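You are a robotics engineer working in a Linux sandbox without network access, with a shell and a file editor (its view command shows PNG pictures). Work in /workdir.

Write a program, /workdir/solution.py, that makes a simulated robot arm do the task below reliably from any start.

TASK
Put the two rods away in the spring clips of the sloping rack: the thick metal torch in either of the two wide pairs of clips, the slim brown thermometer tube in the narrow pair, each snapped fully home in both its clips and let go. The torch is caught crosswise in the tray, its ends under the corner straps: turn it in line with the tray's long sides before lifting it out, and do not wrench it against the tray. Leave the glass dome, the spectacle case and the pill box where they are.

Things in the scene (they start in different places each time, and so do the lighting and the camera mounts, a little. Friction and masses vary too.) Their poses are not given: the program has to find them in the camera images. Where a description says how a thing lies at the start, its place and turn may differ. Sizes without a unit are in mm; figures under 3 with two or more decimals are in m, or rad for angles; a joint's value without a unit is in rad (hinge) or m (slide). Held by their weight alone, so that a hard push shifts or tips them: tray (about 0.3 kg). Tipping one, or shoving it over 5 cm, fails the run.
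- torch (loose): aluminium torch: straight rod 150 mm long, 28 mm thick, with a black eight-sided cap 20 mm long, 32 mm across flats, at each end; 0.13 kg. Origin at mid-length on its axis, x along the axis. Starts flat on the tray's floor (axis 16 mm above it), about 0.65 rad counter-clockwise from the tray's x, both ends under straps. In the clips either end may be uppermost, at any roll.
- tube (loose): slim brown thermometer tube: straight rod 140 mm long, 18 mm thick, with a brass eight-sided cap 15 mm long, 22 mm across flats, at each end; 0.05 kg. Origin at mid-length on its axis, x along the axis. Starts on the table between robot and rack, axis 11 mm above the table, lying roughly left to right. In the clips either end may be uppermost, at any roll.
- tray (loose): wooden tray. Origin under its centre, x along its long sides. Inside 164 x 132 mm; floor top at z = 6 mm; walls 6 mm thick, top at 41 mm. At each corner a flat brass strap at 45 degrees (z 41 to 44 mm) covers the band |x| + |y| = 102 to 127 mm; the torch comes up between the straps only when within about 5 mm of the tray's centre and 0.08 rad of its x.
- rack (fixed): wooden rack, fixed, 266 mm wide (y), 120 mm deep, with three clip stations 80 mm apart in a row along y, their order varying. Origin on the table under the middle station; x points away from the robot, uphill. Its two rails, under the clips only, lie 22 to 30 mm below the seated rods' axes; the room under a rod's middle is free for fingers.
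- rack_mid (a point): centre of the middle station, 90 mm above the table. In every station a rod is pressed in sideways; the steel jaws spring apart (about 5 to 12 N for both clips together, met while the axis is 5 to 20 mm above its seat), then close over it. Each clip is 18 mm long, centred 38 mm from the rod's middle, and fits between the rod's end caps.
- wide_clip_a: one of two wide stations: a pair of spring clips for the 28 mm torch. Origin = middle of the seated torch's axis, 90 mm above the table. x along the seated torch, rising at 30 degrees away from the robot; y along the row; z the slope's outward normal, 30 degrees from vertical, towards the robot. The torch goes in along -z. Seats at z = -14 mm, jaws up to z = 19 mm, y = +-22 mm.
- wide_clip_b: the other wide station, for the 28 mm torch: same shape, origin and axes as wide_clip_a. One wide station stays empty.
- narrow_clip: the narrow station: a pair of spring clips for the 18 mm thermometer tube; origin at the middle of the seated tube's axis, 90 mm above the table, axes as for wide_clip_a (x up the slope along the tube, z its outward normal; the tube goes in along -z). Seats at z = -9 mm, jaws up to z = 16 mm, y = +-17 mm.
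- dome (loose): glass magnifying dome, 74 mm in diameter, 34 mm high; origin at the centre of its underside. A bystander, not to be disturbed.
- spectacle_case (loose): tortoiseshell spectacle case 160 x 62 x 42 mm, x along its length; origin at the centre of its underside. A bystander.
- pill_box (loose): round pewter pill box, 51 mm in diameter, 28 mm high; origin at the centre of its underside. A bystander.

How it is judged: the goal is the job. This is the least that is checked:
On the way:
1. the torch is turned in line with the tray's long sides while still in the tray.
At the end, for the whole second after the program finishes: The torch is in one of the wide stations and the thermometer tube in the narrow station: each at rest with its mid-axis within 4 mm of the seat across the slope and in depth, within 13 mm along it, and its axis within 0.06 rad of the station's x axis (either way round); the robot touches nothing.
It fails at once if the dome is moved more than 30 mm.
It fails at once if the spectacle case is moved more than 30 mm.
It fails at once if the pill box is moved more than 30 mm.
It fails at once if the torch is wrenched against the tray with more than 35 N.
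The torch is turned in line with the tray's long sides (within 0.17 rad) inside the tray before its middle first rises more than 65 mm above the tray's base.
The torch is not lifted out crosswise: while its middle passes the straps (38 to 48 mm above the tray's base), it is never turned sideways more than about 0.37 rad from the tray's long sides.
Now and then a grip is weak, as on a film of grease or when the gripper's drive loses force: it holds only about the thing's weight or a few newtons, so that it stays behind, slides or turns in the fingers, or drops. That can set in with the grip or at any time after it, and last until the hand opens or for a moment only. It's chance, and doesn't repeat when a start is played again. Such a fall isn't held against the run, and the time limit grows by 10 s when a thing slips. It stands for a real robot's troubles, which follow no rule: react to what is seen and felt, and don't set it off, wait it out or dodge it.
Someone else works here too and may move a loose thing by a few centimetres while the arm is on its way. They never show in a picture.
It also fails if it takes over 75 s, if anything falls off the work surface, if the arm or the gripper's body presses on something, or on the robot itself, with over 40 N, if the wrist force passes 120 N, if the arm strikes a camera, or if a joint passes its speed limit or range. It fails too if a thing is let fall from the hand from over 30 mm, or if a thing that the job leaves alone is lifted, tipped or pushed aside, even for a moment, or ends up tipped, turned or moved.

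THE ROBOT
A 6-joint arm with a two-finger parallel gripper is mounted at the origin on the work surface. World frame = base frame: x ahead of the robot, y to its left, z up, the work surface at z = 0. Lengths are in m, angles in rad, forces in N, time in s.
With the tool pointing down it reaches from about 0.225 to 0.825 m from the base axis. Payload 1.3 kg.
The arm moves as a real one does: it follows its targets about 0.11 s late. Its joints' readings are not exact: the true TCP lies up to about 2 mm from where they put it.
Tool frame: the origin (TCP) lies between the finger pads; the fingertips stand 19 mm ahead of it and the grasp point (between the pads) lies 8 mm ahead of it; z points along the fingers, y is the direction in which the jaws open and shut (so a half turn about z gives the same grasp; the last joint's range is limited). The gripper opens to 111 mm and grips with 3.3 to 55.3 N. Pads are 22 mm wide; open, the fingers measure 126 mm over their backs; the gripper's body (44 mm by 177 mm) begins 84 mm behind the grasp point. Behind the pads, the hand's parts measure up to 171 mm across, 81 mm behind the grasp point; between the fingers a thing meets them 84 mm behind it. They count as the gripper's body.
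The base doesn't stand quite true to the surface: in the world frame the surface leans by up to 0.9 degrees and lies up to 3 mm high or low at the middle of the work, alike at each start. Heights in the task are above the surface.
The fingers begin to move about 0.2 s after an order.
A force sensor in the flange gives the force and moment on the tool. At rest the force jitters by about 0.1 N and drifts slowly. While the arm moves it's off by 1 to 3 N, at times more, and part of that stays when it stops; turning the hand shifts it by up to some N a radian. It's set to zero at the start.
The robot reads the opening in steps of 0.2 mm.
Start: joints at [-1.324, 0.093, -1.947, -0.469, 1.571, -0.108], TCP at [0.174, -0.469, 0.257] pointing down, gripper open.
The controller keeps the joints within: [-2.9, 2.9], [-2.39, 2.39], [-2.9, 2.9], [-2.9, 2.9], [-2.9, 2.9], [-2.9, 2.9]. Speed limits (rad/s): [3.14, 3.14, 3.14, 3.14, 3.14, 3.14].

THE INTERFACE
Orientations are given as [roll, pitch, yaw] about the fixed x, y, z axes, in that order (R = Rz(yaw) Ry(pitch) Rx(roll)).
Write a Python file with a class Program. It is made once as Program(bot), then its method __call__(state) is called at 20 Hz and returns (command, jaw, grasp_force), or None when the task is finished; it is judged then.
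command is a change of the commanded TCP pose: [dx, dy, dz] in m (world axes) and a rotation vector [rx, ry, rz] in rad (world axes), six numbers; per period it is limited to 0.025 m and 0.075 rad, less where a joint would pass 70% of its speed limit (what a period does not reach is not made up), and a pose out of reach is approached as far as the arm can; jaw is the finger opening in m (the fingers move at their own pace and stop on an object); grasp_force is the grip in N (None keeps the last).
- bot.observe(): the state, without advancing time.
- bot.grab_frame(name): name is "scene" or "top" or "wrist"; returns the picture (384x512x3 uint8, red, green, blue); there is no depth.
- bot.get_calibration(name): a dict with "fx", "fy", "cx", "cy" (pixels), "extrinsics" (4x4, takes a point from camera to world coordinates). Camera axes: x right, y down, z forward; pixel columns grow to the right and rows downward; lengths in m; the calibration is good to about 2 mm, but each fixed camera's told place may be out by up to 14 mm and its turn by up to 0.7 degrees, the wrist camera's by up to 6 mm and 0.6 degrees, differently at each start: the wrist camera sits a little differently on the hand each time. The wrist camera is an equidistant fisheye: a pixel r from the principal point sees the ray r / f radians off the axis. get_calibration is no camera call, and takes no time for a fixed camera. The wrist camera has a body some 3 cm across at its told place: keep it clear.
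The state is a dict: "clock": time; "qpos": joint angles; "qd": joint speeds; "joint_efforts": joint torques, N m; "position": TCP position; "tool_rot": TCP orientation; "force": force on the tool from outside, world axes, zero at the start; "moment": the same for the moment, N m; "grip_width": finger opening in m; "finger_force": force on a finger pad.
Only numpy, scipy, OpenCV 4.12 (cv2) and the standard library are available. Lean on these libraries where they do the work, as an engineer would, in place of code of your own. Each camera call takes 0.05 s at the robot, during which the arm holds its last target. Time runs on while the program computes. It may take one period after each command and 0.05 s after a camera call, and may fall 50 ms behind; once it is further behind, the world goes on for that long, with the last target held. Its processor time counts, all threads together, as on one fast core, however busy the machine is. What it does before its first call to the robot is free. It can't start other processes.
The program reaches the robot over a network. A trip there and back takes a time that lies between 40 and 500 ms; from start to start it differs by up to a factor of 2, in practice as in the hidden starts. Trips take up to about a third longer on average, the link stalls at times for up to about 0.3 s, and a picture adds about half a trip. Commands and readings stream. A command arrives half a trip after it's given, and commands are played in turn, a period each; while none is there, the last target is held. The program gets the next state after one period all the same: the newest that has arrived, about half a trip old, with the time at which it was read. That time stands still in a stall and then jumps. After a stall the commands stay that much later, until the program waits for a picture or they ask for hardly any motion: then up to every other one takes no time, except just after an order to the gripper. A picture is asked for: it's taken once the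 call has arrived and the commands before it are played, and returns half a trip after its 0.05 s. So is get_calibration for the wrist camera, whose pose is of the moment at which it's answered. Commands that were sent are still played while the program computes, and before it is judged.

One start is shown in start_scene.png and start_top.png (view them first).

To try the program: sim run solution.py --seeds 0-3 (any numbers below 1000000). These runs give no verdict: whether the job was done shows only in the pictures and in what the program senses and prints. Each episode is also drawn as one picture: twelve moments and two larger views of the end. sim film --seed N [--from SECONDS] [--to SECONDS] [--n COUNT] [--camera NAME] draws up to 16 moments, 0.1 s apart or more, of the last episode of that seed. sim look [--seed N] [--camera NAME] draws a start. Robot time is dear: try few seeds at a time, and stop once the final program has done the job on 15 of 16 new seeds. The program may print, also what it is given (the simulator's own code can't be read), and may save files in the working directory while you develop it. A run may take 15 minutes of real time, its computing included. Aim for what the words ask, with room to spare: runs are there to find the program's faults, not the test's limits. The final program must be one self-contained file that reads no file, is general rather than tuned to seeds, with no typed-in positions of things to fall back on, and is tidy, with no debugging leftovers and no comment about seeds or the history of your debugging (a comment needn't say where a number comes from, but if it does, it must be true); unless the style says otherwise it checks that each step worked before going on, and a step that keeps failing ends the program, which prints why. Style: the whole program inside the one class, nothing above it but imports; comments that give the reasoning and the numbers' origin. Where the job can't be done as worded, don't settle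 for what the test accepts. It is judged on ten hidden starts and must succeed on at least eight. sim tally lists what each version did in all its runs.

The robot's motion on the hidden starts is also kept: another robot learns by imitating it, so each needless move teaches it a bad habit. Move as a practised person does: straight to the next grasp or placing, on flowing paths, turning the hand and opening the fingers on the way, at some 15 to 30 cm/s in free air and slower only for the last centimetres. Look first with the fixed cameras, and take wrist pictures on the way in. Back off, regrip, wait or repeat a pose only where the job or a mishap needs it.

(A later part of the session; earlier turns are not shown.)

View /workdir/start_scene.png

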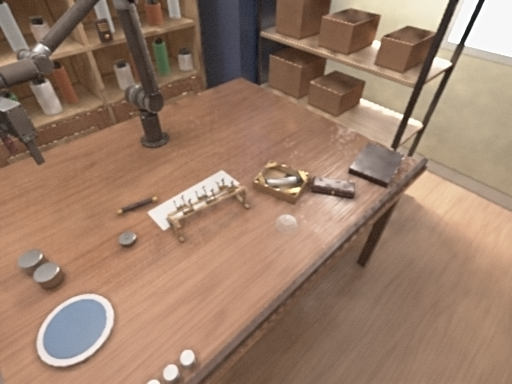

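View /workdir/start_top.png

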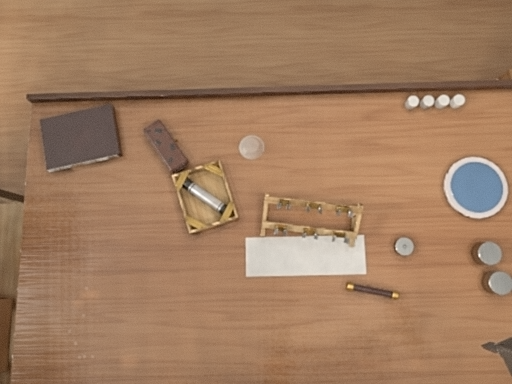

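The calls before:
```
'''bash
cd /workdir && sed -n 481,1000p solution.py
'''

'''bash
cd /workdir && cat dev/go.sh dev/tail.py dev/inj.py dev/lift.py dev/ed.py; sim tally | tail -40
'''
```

```text

    def wait_for(self, condition, seconds):
        until = self.state['clock'] + seconds
        while not condition() and self.state['clock'] < until:
            yield self.goal

    def look(self, settle=3):
        """A wrist picture, once the arm has had `settle` periods to come to rest."""
        yield from self.hold(settle)
        image = self.bot.grab_frame('wrist')
        self.state = self.bot.observe()
        hand = self.hand()
        # What the controller cut from a command is not made up, so a large gap means the targets differ.
        if np.linalg.norm((hand - self.goal)[:3, 3]) > 0.012 or self.angle(hand, self.goal) > 0.05:
            self.goal = hand
        tool = hand @ np.linalg.inv(self.tool_to_hand)
        return self.wrist_view(image, tool @ self.camera, [(self.hand_parts(self.state['grip_width']), tool)])

    def hand(self):
        """The hand's pose as last read."""
        return self.pose_of(np.r_[self.state['position'], self.state['tool_rot']]) @ self.tool_to_hand

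    # ---------------------------------------------------------------- finding things

    def survey(self):
        """Finds everything in the top picture and calibrates the wrist camera."""
        view = self.top_view()
        self.calibrate_wrist()
        middle = self.middle_of(view, 0)
        # The rack faces away from the robot; the tray is the same after a half turn.
        for thing, spread in ((self.rack, 0.6), (self.tray, np.pi / 2)):
            thing.pose, score = self.find(view, thing.parts, middle, 0.5, spread)
            if score < 0.25:
                raise self.Stuck(f'the {thing.name} is not to be seen in the top picture')
        self.vote(view, self.rack.pose, [], 1)
        self.rack_from_top = self.rack.pose
        self.torch.pose = self.tray.pose @ self.frame((0, 0, 0.022), (0, 0, 0.65))
        others = self.scenery(self.tube)
        fits = [self.find(view, self.tube.parts, self.middle_of(view, self.tube.rest), 0.5, np.pi / 2, others, 5)]
        if fits[0][1] < 0.55:  # it may be half hidden under the rack: try every turn there
            starts = self.search(view, self.tube.parts, self.lying(self.rack.pose, self.tube.rest), 0.08, np.pi / 2, 21)
            fits.append(self.best_fit(view, self.tube.parts, starts, self.LYING, others, (5, 2)))
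        self.tube.pose, score = max(fits, key=lambda fit: fit[1])
        if score < 0.25:
            raise self.Stuck('the tube is not to be seen in the top picture')
        # The pill box is the one bystander that can stand near the tube.
        pose, score = self.find(view, self.pill_box.parts, self.lying(self.tube.pose, 0), 0.16, 0, self.scenery(None))
        self.pill_box.pose = pose if score > 0.4 else None

    def calibrate_wrist(self):
        """The camera sits up to 6 mm from its told place; the hand's outline in its picture tells where."""
        told = self.bot.get_calibration('wrist')
        image = self.bot.grab_frame('wrist')
        self.state = self.bot.observe()
        lens = self.lens_of(told)
        self.flat_lens = lens + [[0, 0, 74], [0, 0, 33], [0, 0, 0]]  # 660 x 450 holds the fisheye's field
        self.flatten = cv2.fisheye.initUndistortRectifyMap(lens, np.zeros(4), np.eye(3), self.flat_lens,
                                                           (660, 450), cv2.CV_16SC2)
        tool_in_camera = np.linalg.inv(told['extrinsics']) @ self.hand() @ np.linalg.inv(self.tool_to_hand)
        parts = [(self.place(tool_in_camera, points), colour) for points, colour in self.hand_parts(self.state['grip_width'])]
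        starts = [self.frame(shift) for shift in np.vstack([np.zeros(3), 0.003 * np.eye(3), -0.003 * np.eye(3)])]
        shift, score = self.best_fit(self.wrist_view(image, np.eye(4), []), parts, starts,
                                     (0.006,) * 3 + (0.02,) * 3, reaches=(20, 10, 5, 2, 2))
        if score < 0.5:
            raise self.Stuck('the fingers could not be made out in the wrist picture')
        self.camera = np.linalg.inv(shift @ tool_in_camera)

    def scenery(self, but):
        """The known things, as (parts, pose), that may hide or border the one looked for."""
        return [(thing.parts, thing.pose) for thing in (self.rack, self.tray, self.tube, self.torch)
                if thing is not but and thing.pose is not None]

    def vote(self, view, pose, others, weight):
        """Fits the rack with the narrow station in each place, and keeps the one the pictures favour."""
        fits = {slot: self.fit(view, rack.parts, pose, self.LYING, others, (2, 2)) for slot, rack in self.racks.items()}
        for slot, (_, score) in fits.items():
            self.votes[slot] += weight * score
        self.narrow = max(self.votes, key=self.votes.get)
        self.rack = self.racks[self.narrow]
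        self.rack.pose = fits[self.narrow][0]

    def see_rack(self, view, others):
        """Corrects the rack's pose from a wrist picture, if enough of it is in view."""
        if len(self.outline(view, self.rack.parts, self.rack.pose, others)[0]) < 250:
            return False
        pose, score = self.find(view, self.rack.parts, self.lying(self.rack.pose, 0), 0.025, 0, others)
        if score > 0.25:
            self.vote(view, self.lying(pose, 0), others, 2)
        return score > 0.25

    def see_from_hover(self, view, rod):
        """Finds the rod, and what stands next to it, again: someone may have moved it meanwhile."""
        if rod is self.tube and not rod.disturbed:
            before = self.rack.pose
            self.see_rack(view, [])
            # The top camera's error is much the same for all that it saw.
            shift = self.frame((self.rack.pose - before)[:3, 3])
            for thing in (self.tray, self.torch, self.pill_box):
                if thing.pose is not None:
                    thing.pose = shift @ thing.pose
        if self.in_tray(rod.pose):
            pose, score = self.find(view, self.tray.parts, self.lying(self.tray.pose, 0), 0.08, 0.5)
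            if score < self.SEEN:
                raise self.Mishap('is in a tray that could not be made out')
            rod.pose = pose @ np.linalg.inv(self.tray.pose) @ rod.pose
            self.tray.pose = pose
            found = self.find_rod(view, rod, rod.pose, 0.02, 0.15)
        else:
            found = self.find_rod(view, rod, rod.pose, 0.08, 0.6)
        if not found:
            raise self.Mishap('is not where it was seen')

    def find_rod(self, view, rod, near, radius, spread):
        """Looks for a loose rod: flat on the table or in the tray, or after a mishap propped on something."""
        others = self.scenery(rod)
        places = self.search(view, rod.parts, near, radius, spread, 4 if rod.disturbed else 2)

        def level(place, height):
            return self.lying(self.along_sight(view, place, height), height)

        flat = [level(place, rod.rest + 0.006 * self.in_tray(level(place, rod.rest))) for place in places]
        pose, score = self.fit_rod(view, rod, flat, self.LYING, others, (10, 5, 2))
        if rod.disturbed and score < 0.55:
            # One end on the table and the other up on something, or lying across the tray or the rack.
            tilts = [(rod.rest + rod.reach * np.sin(abs(pitch)), pitch) for pitch in (0.35, -0.35, 0.7, -0.7)]
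            starts = [level(place, height) @ self.frame(turn=(0, pitch, 0))
                      for place in places[:3] for height, pitch in tilts + [(0.055, 0), (0.1, 0)]]
            # A rod that falls at a station lodges in it, or slides down until it leans on the lower clip.
            for slot in self.racks:
                station = self.rack.pose @ self.station_frame(slot)
                starts += self.lodged(station)
                starts += [station @ self.frame((-0.038, 0, height), (0, -pitch, 0)) @ self.frame((-down, 0, 0))
                           for height, pitch, down in ((0.02, 0.1, 0.055), (0.02, 0.25, 0.035), (0.005, 0.05, 0.04))]
            propped, propped_score = self.fit_rod(view, rod, starts, self.ANYHOW, others, (12, 6, 2), 0.025)
            if propped_score > score + 0.06:  # the freer fit must earn its freedom
                pose, score = propped, propped_score
        if score > self.SEEN:
            rod.pose = self.pose_of(self.numbers(pose) * (1, 1, 1, 0, 1, 1))
        return score > self.SEEN

    def see_in_hand(self, view, rod):
        """Measures how the rod lies in the fingers, in which it can only slide and pitch."""
        expected = self.hand() @ rod.in_hand
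        others = [(self.rack.parts, self.rack.pose)]
        pose, score = self.fit_rod(view, rod, [expected], self.HELD, others, (4, 2, 2))
        if score < 0.5:
            pitches = (0, 0.15, -0.15, 0.35, -0.35, 0.7, -0.7) if score < 0.42 else (0,)
            starts = [expected @ self.frame(turn=(0, pitch, 0)) for pitch in pitches]
            slipped, slipped_score = self.fit_rod(view, rod, starts, self.SLIPPED, others, (10, 5, 3, 2), 0.04)
            if slipped_score > score + 0.08:
                pose, score = slipped, slipped_score
        if score < self.SEEN:
            pose = expected @ self.frame(turn=(0, np.pi / 4, 0))  # out of sight only if it dangles
        rod.pose, rod.in_hand = pose, np.linalg.inv(self.hand()) @ pose

    def see_in_clips(self, view, rod):
        """Where a rod is in its station's frame."""
        station = self.station(rod)
        # Measuring against the rack in the same picture takes the arm's errors out.
        rack, score = self.fit(view, self.rack.parts, self.rack.pose, self.LYING, [(rod.parts, station)])
        if score > 0.25:
            station = rack @ np.linalg.inv(self.rack.pose) @ station
        rod.pose, score = self.fit_rod(view, rod, self.lodged(station), self.CLIPPED, self.scenery(rod))
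        if score < self.SEEN:
            raise self.Mishap('is not to be seen in its clips')
        return np.linalg.inv(station) @ rod.pose

    def lodged(self, station):
        """The ways a rod can lie in a station: seated, on top of the jaws, or with either end in."""
        return [station @ self.frame((-0.005, 0, height), (0, pitch, 0))
                for height, pitch in ((0, 0), (0.018, 0), (0.01, 0.26), (0.01, -0.26))]

    # ---------------------------------------------------------------- pictures

    def top_view(self):
        image, told = self.bot.grab_frame('top'), self.bot.get_calibration('top')
        pose = told['extrinsics']
        if self.rack_from_top is not None:  # the rack is fixed, so where it has since been seen corrects the camera
            pose = self.frame((self.rack.pose - self.rack_from_top)[:3, 3]) @ pose
        return self.make_view(self.features(image), self.lens_of(told), pose, [], 2)

    def wrist_view(self, image, pose, hand):
        flat = cv2.remap(self.features(image), *self.flatten, cv2.INTER_LINEAR, borderMode=cv2.BORDER_REPLICATE)
        return self.make_view(flat, self.flat_lens, pose, hand, 3)

    @staticmethod
    def make_view(features, lens, pose, hand, step):
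        """A pinhole picture. `hand` is what hides part of it, `step` the pixels between samples of it."""
        return SimpleNamespace(features=features, lens=lens, pose=pose, inverse=np.linalg.inv(pose), hand=hand, step=step)

    @staticmethod
    def lens_of(told):
        return np.array([[told['fx'], 0, told['cx']], [0, told['fy'], told['cy']], [0, 0, 1]])

    def features(self, image):
        logs = cv2.LUT(image, np.log(np.arange(256, dtype=np.float32) + 12))  # the 12 quiets dark pixels
        mix = np.array([[-1, 2, -1], [1, 0, -1], [1 / 3] * 3]) / self.NOISE[:, None]
        features = cv2.GaussianBlur(cv2.transform(logs, mix), (0, 0), 0.8)
        return features - np.median(features[60:300:6, ::6], axis=(0, 1))  # most of that is table top

    def project(self, view, pose, points):
        seen = self.place(view.inverse @ pose, points) @ view.lens.T
        return seen[:, :2] / np.maximum(seen[:, 2:], 0.01)

    def along_sight(self, view, pose, height):
        """A pose slid along the camera's line of sight to a height above the table."""
        eye, at = view.pose[:3, 3], pose[:3, 3]
        share = (self.lying(pose, height)[2, 3] - at[2]) / (eye[2] - at[2])
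        return self.frame(share * (eye - at)) @ pose

    def middle_of(self, view, height):
        """The place that a camera looks at."""
        ahead = self.frame(self.place(view.pose, np.array([0, 0, 1.0])))
        return self.lying(self.along_sight(view, ahead, height), height)

    def draw(self, view, things):
        """Paints the parts of (parts, pose) things by number; also gives their colours and the first's hulls."""
        parts = [(points, colour, pose, n) for n, (model, pose) in enumerate(things) for points, colour in model]
        # The cameras look down, so higher parts cover lower ones, nearer ones their equals, and the hand all.
        centres = np.vstack([self.place(pose, np.array([points.mean(0) for points, _ in model])) for model, pose in things])
        rank = centres[:, 2] - 0.05 * np.linalg.norm(centres - view.pose[:3, 3], axis=1) + [p[1] == 'hand' for p in parts]
        labels, hulls = np.zeros(view.features.shape[:2], np.uint8), []
        for i in np.argsort(rank):
            points, _, pose, n = parts[i]
            pixels = self.project(view, pose, points)
            hull = cv2.convexHull(pixels.astype(np.float32), returnPoints=False)[:, 0]
            cv2.fillConvexPoly(labels, np.round(pixels[hull] * 16).astype(np.int32), int(i) + 1, shift=4)
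            if n == 0:
                hulls.append((i + 1, points[hull]))
        palette = np.array([(0, 0, 0)] + [self.COLOURS[p[1]] for p in parts]) / self.NOISE
        return labels, palette.astype(np.float32), hulls

    def outline(self, view, parts, pose, others):
        """Points on a thing's visible edges, their outward normals in the picture, the colour step there,
        and the colour of the part they belong to."""
        labels, palette, hulls = self.draw(view, [(parts, pose), *others, *view.hand])
        starts = np.vstack([hull for _, hull in hulls])
        ends = np.vstack([np.roll(hull, -1, axis=0) for _, hull in hulls])
        owners = np.concatenate([[label] * len(hull) for label, hull in hulls])
        sides = self.project(view, pose, ends) - self.project(view, pose, starts)
        lengths = np.linalg.norm(sides, axis=1)
        counts = np.minimum(np.round(lengths / view.step), 300).astype(int)
        side = np.repeat(np.arange(len(starts)), counts)
        shares = (np.arange(len(side)) - (np.cumsum(counts) - counts)[side] + 0.5) / counts[side]
        points = starts[side] + shares[:, None] * (ends - starts)[side]
        pixels = self.project(view, pose, points)
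        inside = np.all((pixels > 8) & (pixels < np.array(labels.shape[::-1]) - 9), axis=1)
        points, pixels, side = points[inside], pixels[inside], side[inside]
        normals = sides[side, ::-1] * (1, -1) / lengths[side, None]

        def beside(image, distance):
            return image[tuple(np.round(pixels + distance * normals).astype(int).T[::-1])]

        inner, outer = beside(labels, -1), beside(labels, 2)
        # A sheet of paper lies on the table, and things may lie on it.
        paper = self.COLOURS['paper'] / self.NOISE
        on_paper = (outer == 0) & (beside(view.features, 5) @ paper > 0.6 * paper @ paper)
        steps = palette[inner] - palette[outer] - on_paper[:, None] * paper
        by_hand = np.maximum(outer, beside(labels, -4)) >= len(palette) - sum(len(model) for model, _ in view.hand)
        keep = (inner == owners[side]) & ~by_hand & (np.linalg.norm(steps, axis=1) > 1)
        return points[keep], normals[keep], steps[keep], np.array([colour for _, colour in parts])[inner[keep] - 1]

    @staticmethod
    def edges(view, pixels, normals, steps, reach):
        """How far along each normal the expected colour step is found, and how fully (0 to 1)."""
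        offsets = np.arange(-reach - 2, reach + 3)
        grid = (pixels[:, None] + offsets[:, None] * normals[:, None]).astype(np.float32)
        colours = cv2.remap(view.features, grid, None, cv2.INTER_LINEAR, borderMode=cv2.BORDER_REPLICATE)
        profile = np.einsum('nkc,nc->nk', colours, steps / (steps ** 2).sum(1, keepdims=True))
        response = 2 * (profile[:, :-2] - profile[:, 2:])  # a blurred step makes half its change in 2 pixels
        best = np.argmax(response[:, 1:-1] * (1 - 0.3 * (offsets[2:-2] / reach) ** 2), axis=1)
        before, peak, after = (response[np.arange(len(pixels)), best + k] for k in range(3))
        fraction = np.clip(0.5 * (before - after) / np.minimum(before - 2 * peak + after, -1e-6), -0.5, 0.5)
        return best - reach + fraction, np.clip(peak, 0, 1)

    def fit(self, view, parts, start, slack, others=(), reaches=(8, 4, 2)):
        """Moves a thing's outline onto the edges found within each of `reaches` pixels in turn, by robust
        least squares with `slack` as the prior. Returns the pose and the share of the outline found."""
        def posed(change):
            return start @ self.frame(*(change * slack).reshape(2, 3))

        change = np.zeros(6)
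        for reach in reaches:
            points, normals, steps, colours = self.outline(view, parts, posed(change), others)
            if len(points) < 25:
                return start, 0.0
            pixels = self.project(view, posed(change), points)
            offsets, strengths = self.edges(view, pixels, normals, steps, reach)
            slopes = np.transpose([((self.project(view, posed(change + nudge), points) - pixels) * normals).sum(1)
                                   for nudge in 1e-3 * np.eye(6)]) * 1e3
            step = np.zeros(6)
            for scale in np.maximum(reach / np.array([1, 2, 4, 4]), 0.7):
                # Neighbouring samples share their errors, so eight of them count as one.
                weights = strengths ** 2 / (1 + ((slopes @ step - offsets) / scale) ** 2) / 8
                step = np.linalg.solve(slopes.T @ (slopes * weights[:, None]) + np.eye(6),
                                       slopes.T @ (weights * offsets) - change)
            change = change + step
        found = strengths * np.exp(-((slopes @ step - offsets) / 1.5) ** 2)
        materials = {colour for _, colour in parts}
        if len(materials) != 2:
            return posed(change), found.mean()
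        # Of a rod, body and caps must both be found, or any straight edge would pass for it.
        body, caps = ((found[colours == colour].sum() + 0.2) / (np.sum(colours == colour) + 4) for colour in materials)
        return posed(change), np.sqrt(body * caps)

    def best_fit(self, view, parts, starts, slack, others=(), reaches=(8, 4, 2)):
        return max((self.fit(view, parts, start, slack, others, reaches) for start in starts), key=lambda fit: fit[1])

    def fit_rod(self, view, rod, starts, slack, others, reaches=(8, 4, 2), travel=0.015):
        """A rod's ends, caps and rings are edges a few millimetres apart that a fit can mistake for one
        another, so each start is first slid along its axis, up to `travel`, to where they match best."""
        shifts = np.arange(-travel, travel + 0.0005, 0.001)[:, None] * (1, 0, 0)

        def slid(start):
            points, normals, steps, _ = self.outline(view, rod.parts, start, others)
            axis = np.diff(self.project(view, start, shifts[[0, -1]]), axis=0)[0]
            across = np.abs(normals @ axis) > 0.7 * np.linalg.norm(axis)
            if not across.any():
                return start
            pixels = self.project(view, start, (shifts[:, None] + points[across]).reshape(-1, 3))
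            normals, steps = (np.tile(values[across], (len(shifts), 1)) for values in (normals, steps))
            strengths = self.edges(view, pixels, normals, steps, 1)[1]
            return start @ self.frame(shifts[np.argmax(strengths.reshape(len(shifts), -1).sum(1))])

        return self.best_fit(view, rod.parts, map(slid, starts), slack, others, reaches)

    def search(self, view, parts, pose, radius, spread, count, hidden=()):
        """Slides a thing's drawing, turned by up to `spread` either way, over the picture within `radius`
        of a pose, leaving out what the `hidden` things cover. Returns the `count` likeliest poses."""
        k, margin = view.step, 40

        def detail(image):
            small = cv2.resize(image, None, fx=1 / k, fy=1 / k, interpolation=cv2.INTER_AREA)
            return np.tanh((cv2.GaussianBlur(small, (0, 0), 0.8) - cv2.GaussianBlur(small, (0, 0), 3.5)) / 1.5)

        picture = detail(view.features)
        if hidden or view.hand:
            covered = cv2.dilate(self.draw(view, [*hidden, *view.hand])[0], np.ones((4 * k - 5,) * 2))
            picture[covered[k // 2::k, k // 2::k] > 0] = 0
        picture = cv2.copyMakeBorder(picture, *[margin] * 4, cv2.BORDER_CONSTANT)
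        centre = self.place(pose, np.vstack([points for points, _ in parts]).mean(0))
        eye = view.pose[:3, 3]
        reach = int(radius * view.lens[0, 0] / np.linalg.norm(centre - eye) / k) + 1
        found = []
        for turn in np.linspace(-spread, spread, 2 * int(np.ceil(spread / 0.16)) + 1):
            turned = pose @ self.frame(turn=(0, 0, turn))
            labels, palette, _ = self.draw(view, [(parts, turned)])
            palette[0] = 0.4 * np.array(self.COLOURS['paper']) / self.NOISE  # suits table and paper alike
            x, y, w, h = np.array(cv2.boundingRect(labels)) // k
            x0, y0 = max(x - 5, 0), max(y - 5, 0)
            template = detail(palette[labels[y0 * k:(y + h + 6) * k, x0 * k:(x + w + 6) * k]])
            corner = np.array([x0, y0]) + margin
            (left, top), (right, bottom) = np.maximum(corner - reach, 0), corner + template.shape[1::-1] + reach
            _, score, _, at = cv2.minMaxLoc(cv2.matchTemplate(picture[top:bottom, left:right], template, cv2.TM_CCORR))
            pixel = self.project(view, np.eye(4), centre[None])[0] + k * (np.add(at, (left, top)) - corner)
            ray = view.pose[:3, :3] @ np.linalg.solve(view.lens, [*pixel, 1])
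            shift = eye + ray * (centre[2] - eye[2]) / ray[2] - centre
            if np.linalg.norm((centre + shift)[:2]) < 0.85:  # anything farther is out of the arm's reach
                found.append((score / ((template ** 2).sum() + 1), self.frame(shift) @ turned))
        return [pose for _, pose in sorted(found, key=lambda entry: -entry[0])[:count]] or [pose]

    def find(self, view, parts, near, radius, spread, others=(), count=2):
        """The pose and score of a thing that lies flat at the same height as `near`."""
        height = (np.linalg.inv(self.surface) @ near)[2, 3]
        starts = [self.lying(pose, height) for pose in self.search(view, parts, near, radius, spread, count, others)]
        return self.best_fit(view, parts, starts, self.LYING, others, (3 * view.step - 1, 4, 2))

    # ---------------------------------------------------------------- shapes
    # Sizes are in mm and as stated in the task, but for those marked as measured in wrist pictures.

    @staticmethod
    def box(xs, ys, zs):
        return np.array(list(itertools.product(xs, ys, zs))) / 1000

    @staticmethod
    def prism(x0, x1, radius):
        turns = np.arange(12) * np.pi / 6
        return np.array([(x, radius * np.cos(t), radius * np.sin(t)) for x in (x0, x1) for t in turns]) / 1000

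    @staticmethod
    def make_thing(name, parts, hollow=0, **more):
        """A thing's `cloud`, for clearances, samples the edges and diagonals of all but its first `hollow` parts."""
        lines = [np.linspace(a, b, int(np.linalg.norm(a - b) / 0.004) + 2)
                 for points, _ in parts[hollow:] for a, b in itertools.combinations(np.unique(points, axis=0), 2)]
        cloud = np.vstack(lines)
        cloud = cloud[np.unique(np.round(cloud / 0.005), axis=0, return_index=True)[1]]
        corners = np.vstack([points for points, _ in parts])
        return SimpleNamespace(name=name, parts=parts, cloud=np.vstack([cloud, corners]), pose=None, **more)

    def make_rod(self, name, length, thickness, seen_radius, bands, cap_colour):
        """`bands` run from the middle to a cap, 55 mm out. The caps stand 2 mm proud, and the rod rests on them."""
        rest = thickness / 2 + 2
        parts = [(self.prism(s * a, s * b, seen_radius), colour) for s in (-1, 1) for a, b, colour in bands]
        parts += [(self.prism(s * 55, s * length / 2, rest), cap_colour) for s in (-1, 1)]
        return self.make_thing(name, parts, thickness=thickness / 1000, reach=length / 2000, rest=rest / 1000,
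                               in_hand=np.eye(4), disturbed=False)

    def tray_parts(self):
        # The repeated lower corners put the body's centre below the torch's, so that it is painted first.
        parts = [(self.box((-88, 88), (-72, 72), (0, 0, 0, 41)), 'floor')]
        for s in (-1, 1):
            parts += [(self.box((-88, 88), (66 * s, 72 * s), (41,)), 'wood'),
                      (self.box((82 * s, 88 * s), (-72, 72), (41,)), 'wood')]
        for sx, sy in itertools.product((-1, 1), repeat=2):
            for near, far, ends in ((102, 114.5, (-45, 23)), (114.5, 127, (-35, 13))):  # two strips; ends measured
                strip = self.box((near / 2 ** 0.5, far / 2 ** 0.5), ends, (41, 44))
                parts.append((self.place(self.frame(turn=(0, 0, np.pi / 4)), strip) * (sx, sy, 1), 'brass'))
        return parts

    def station_frame(self, slot):
        return self.frame((0, 0.08 * slot, 0.09), (0, -np.pi / 6, 0))

    def rack_parts(self, narrow):
        """The frame and clips with the sizes that fit the wrist pictures best, within 2 mm of those stated."""
        slope = self.station_frame(0)
        parts = []
        for s in (-1, 1):
            side = (122 * s, 134 * s)  # a foot, two legs and a sloping side; then a rail
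            parts += [(self.box((-51, 69), side, (0, 10)), 'wood'),
                      (self.box((-26, -14), side, (10, 38)), 'wood'),
                      (self.box((40, 52), side, (10, 72)), 'wood'),
                      (self.place(slope, self.box((-49, 50), side, (-45, -30))), 'wood'),
                      (self.place(slope, self.box((29 * s, 47 * s), (-131, 131), (-30, -22))), 'wood')]
        for slot, end in itertools.product((-1, 0, 1), (-1, 1)):
            radius, top = (9, 15) if slot == narrow else (14, 18)
            xs = (30.5 * end, 45.5 * end)
            clip = [(self.box(xs, (-radius - 1.5, radius + 1.5), (-22, -radius)), 'brass')]  # the seat
            for s in (-1, 1):  # the jaws' flared lips
                clip.append((np.vstack([self.box(xs, (s * (radius - 2.5), s * (radius + 1.5)), (top - 8,)),
                                        self.box(xs, (s * (radius + 7.5),), (top,))]), 'steel'))
            parts += [(self.place(self.station_frame(slot), points), colour) for points, colour in clip]
        return parts

    def hand_parts(self, opening):
        """The hand as its camera sees it, in the tool's frame: body, then fingers, pads and carriages; measured."""
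        finger = [np.vstack([self.box((-10.3, 10.3), (3, 7.2), (19,)), self.box((-10.3, 10.3), (3, 11.7), (-68,))]),
                  self.box((-9.6, 9.6), (0, 3), (16.2, -33.8)), self.box((-16.9, 16.9), (5.7, 30.7), (-68, -76))]
        return [(self.box((-22, 15.6), (-96, 96), (-77.5, -110)), 'hand')] + [
            ((points + (0, opening / 2, 0)) * (1, s, 1), 'hand') for s in (-1, 1) for points in finger]

    # ---------------------------------------------------------------- poses

    @staticmethod
    def frame(shift=(0, 0, 0), turn=(0, 0, 0)):
        pose = np.eye(4)
        pose[:3, :3] = cv2.Rodrigues(np.array(turn, float))[0]
        pose[:3, 3] = shift
        return pose

    @staticmethod
    def place(pose, points):
        return points @ pose[:3, :3].T + pose[:3, 3]

    @staticmethod
    def numbers(pose):
        """A pose as x, y, z, roll, pitch, yaw."""
        return np.r_[pose[:3, 3], Rotation.from_matrix(pose[:3, :3]).as_euler('xyz')]

    @staticmethod
    def pose_of(numbers):
        """The reverse of `numbers`, for one pose or for many."""
        poses = np.tile(np.eye(4), numbers.shape[:-1] + (1, 1))
        poses[..., :3, :3] = Rotation.from_euler('xyz', numbers[..., 3:]).as_matrix()
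        poses[..., :3, 3] = numbers[..., :3]
        return poses

    @staticmethod
    def angle(one, other):
        return Rotation.from_matrix(one[:3, :3].T @ other[:3, :3]).magnitude()

    def facing(self, pose, like):
        """The pose of a thing that is the same after a half turn, with its x the way `like` has it."""
        return pose if pose[:3, 0] @ like[:3, 0] > 0 else pose @ self.frame(turn=(0, 0, np.pi))

    def lying(self, pose, height):
        """A pose laid level at a height above the table, keeping its place and heading."""
        x, y, _, _, _, yaw = self.numbers(np.linalg.inv(self.surface) @ pose)
        return self.surface @ self.frame((x, y, height), (0, 0, yaw))
```

```text
cd /workdir; cat solution.py dev/tail.py $2 > dev/dbg.py; sim run dev/dbg.py --seeds $1


import pickle as _pk, os as _os
_Base = Program
def _n(T): return np.r_[T[:3,3]*1e3, Rotation.from_matrix(T[:3,:3]).as_euler('xyz')].round(3).tolist()
def _f(T):
    a=_n(T); return '(%.1f %.1f %.1f | %.3f %.3f %.3f)'%tuple(a)
class Program(_Base):
    def __init__(s,bot):
        s.log=[];s.pics=[];s.sc=[];super().__init__(bot)
    def __call__(s,state):
        r=super().__call__(state); s.log.append((state,s.goal,s.jaw))
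        if r is None:
            name='%d_%d'%(round(s.rack.pose[0,3]*100),round(-s.rack.pose[1,3]*100))
            _pk.dump(dict(log=s.log,pics=s.pics),open('/workdir/dev/data/run_%s.pkl'%name,'wb'));print('saved',name)
        return r
    def p(s,*a): print('%.2f'%s.state['clock'],*a)
    def wrist_view(s,image,pose,hand):
        s.pics.append(dict(im=image,pose=pose,state=s.state,cam=getattr(s,'camera',None),narrow=s.narrow,in_hand=None if s.held is None else s.held.in_hand.copy(),things={t.name:t.pose for t in (s.rack,s.tray,s.tube,s.torch)}));s.sc=[];return super().wrist_view(image,pose,hand)
    def best_fit(s,*a,**k):
        r=super().best_fit(*a,**k);s.sc.append(round(float(r[1]),2));return r
    def fit(s,*a,**k):
        r=super().fit(*a,**k);s.last=getattr(s,'last',[])[-3:]+[round(float(r[1]),2)];return r
    def survey(s):
        super().survey();s.p('survey rack',_f(s.rack.pose),s.narrow,'tube',_f(s.tube.pose),'tray',_f(s.tray.pose),s.sc)
    def see_from_hover(s,v,rod):
        try: super().see_from_hover(v,rod)
        finally: s.p('hover#%d'%(len(s.pics)-1),rod.name,_f(rod.pose),s.sc,'rack' if rod is s.tube else 'tray',_f((s.rack if rod is s.tube else s.tray).pose))
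    def close_on(s,rod):
        yield from super().close_on(rod);s.p('closed',round(s.state['grip_width'],4),round(s.state['finger_force'],1),_f(rod.in_hand))
    def turn_in_tray(s):
        t=s.tray.pose
        yield from super().turn_in_tray();s.p('turned',_f(np.linalg.inv(s.tray.pose)@s.torch.pose),'tray moved',_f(np.linalg.inv(t)@s.tray.pose),s.last)
    def see_in_hand(s,v,rod):
        super().see_in_hand(v,rod);s.p('inhand#%d'%(len(s.pics)-1),_f(rod.in_hand),s.last[-2:],s.sc)
    def see_rack(s,v,o):
        r=super().see_rack(v,o)
        if s.held or not r: s.p('rack',r,_f(s.rack.pose),s.last[-3:],{k:round(float(x),2) for k,x in s.votes.items()})
        return r
    def press_home(s,rod):
        s.f0=s.state['force'];s.pressing=True
        try: yield from super().press_home(rod)
        finally: s.pressing=False
    def look(s,*a):
        v=yield from super().look(*a)
        if getattr(s,'pressing',0) and s.held:
            rod=s.held;S=s.station(rod)
            s.p('press',((s.state['force']-s.f0)@S[:3,:3]).round(1),'goal z %.1f'%(1e3*(np.linalg.inv(S)@s.goal@rod.in_hand)[2,3]),_f(np.linalg.inv(S)@s.hand()@rod.in_hand),round(s.state['finger_force']))
        return v
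    def see_in_clips(s,v,rod):
        r=super().see_in_clips(v,rod);s.p('clips#%d'%(len(s.pics)-1),_f(r),s.sc);return r
    def recover(s,rod):
        s.p('lost at',_f(s.hand()),s.state['finger_force']);yield from super().recover(rod);s.p('again#%d'%(len(s.pics)-1),_f(rod.pose),s.sc)

_Logged = Program
class Program(_Logged):
    """FAULTS: (rod, phase, delay, kind)"""
    def mark(s,rod,phase):
        for f in list(FAULTS):
            if f[:2]==(rod.name,phase): FAULTS.remove(f); s.fault=[len(s.log)+int(f[2]*20),f[3]]
    def carry(s,rod): s.mark(rod,'carry'); return (yield from super().carry(rod))
    def press_home(s,rod):
        if (rod.name,'slide',0,'') in FAULTS:
            # the rod ends up 22 mm further up the fingers, as it does when a weak grip slides on the jaws
            FAULTS.remove((rod.name,'slide',0,''));true=rod.in_hand
            rod.in_hand=s.frame((0,0,-.024))@true
        s.mark(rod,'press'); return (yield from super().press_home(rod))
    def __call__(s,state):
        r=super().__call__(state); f=getattr(s,'fault',None)
        if r is None or not f or len(s.log)<f[0]: return r
        if len(s.log)==f[0]: s.p('INJECT',f[1])
        if s.jaw>0: s.fault=None; return r
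        if f[1]=='loose': return r[0],s.held.thickness+.0015,r[2]
        if f[1]=='weak': return r[0],r[1],3.3
        if len(s.log)<f[0]+5: return r[0],state['grip_width']+.008 if s.held is None else s.held.thickness+.008,r[2]
        return r
from util import *
from t6 import P0
import sys
for r in sys.argv[1:]:
    d=L('run_'+r);ps=[p for p in d['pics'] if p['in_hand'] is not None and p['state']['grip_width']>.025 and p['state']['position'][2]<.05]
    p=ps[1];T=p['things']['tray'];t0=ps[0]['state']['clock']-.7;f0=None
    for st,g,j in d['log']:
        if t0<st['clock']<p['state']['clock']+1.3:
            if f0 is None: f0=st['force']
            print(round(st['clock'],2),pr(np.linalg.inv(T)@g)[[0,1,2,5]].round(2),pr(np.linalg.inv(T)@pose(st)@P0.tool_to_hand@p['in_hand']).round(3),(st['force']-f0).round(1),st['finger_force'].__round__())
s=open('/workdir/solution.py').read()
def rep(a,b):
    global s
    assert s.count(a)==1,(s.count(a),a); s=s.replace(a,b)
def between(a,b,new):
    global s
    i=s.index(a);j=s.index(b,i);s=s[:i]+new+s[j:]
def save(): open('/workdir/solution.py','w').write(s)
versions 1-5: 15 runs
version 6, dev/dbg.py: 4 runs, on seeds 1-4; peak wrist force 28 N, highest fall 1 mm, largest shift of a thing to be left alone 0 mm
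version 7, dev/dbg.py: 4 runs, on seeds 11,47,73-74; peak wrist force 24 N, highest fall 0 mm, largest shift of a thing to be left alone 0 mm
version 8, dev/dbg.py: 1 runs, on seeds 5; peak wrist force 7 N, highest fall 0 mm, largest shift of a thing to be left alone 0 mm
version 9, dev/dbg.py: 1 runs, on seeds 74; peak wrist force 23 N, highest fall 2 mm, largest shift of a thing to be left alone 0 mm
version 10, dev/dbg.py: 1 runs, on seeds 6; peak wrist force 26 N, highest fall 67 mm, largest shift of a thing to be left alone 0 mm
version 11, dev/dbg.py: 1 runs, on seeds 7; peak wrist force 25 N, highest fall 16 mm, largest shift of a thing to be left alone 0 mm
version 12, dev/dbg.py: 1 runs, on seeds 8; peak wrist force 22 N, highest fall 26 mm, largest shift of a thing to be left alone 0 mm
version 13, dev/dbg.py: 1 runs, on seeds 9; peak wrist force 22 N, highest fall 37 mm, largest shift of a thing to be left alone 0 mm
version 14, dev/dbg.py: 1 runs, on seeds 10; peak wrist force 23 N, highest fall 11 mm, largest shift of a thing to be left alone 0 mm
version 15, dev/dbg.py: 1 runs, on seeds 9; peak wrist force 1 N, highest fall 0 mm, largest shift of a thing to be left alone 0 mm
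version 16, dev/dbg.py: 1 runs, on seeds 10; peak wrist force 16 N, highest fall 1 mm, largest shift of a thing to be left alone 0 mm
version 17, dev/dbg.py: 1 runs, on seeds 9; peak wrist force 17 N, highest fall 41 mm, largest shift of a thing to be left alone 0 mm
The program as it stands hasn't run.
```

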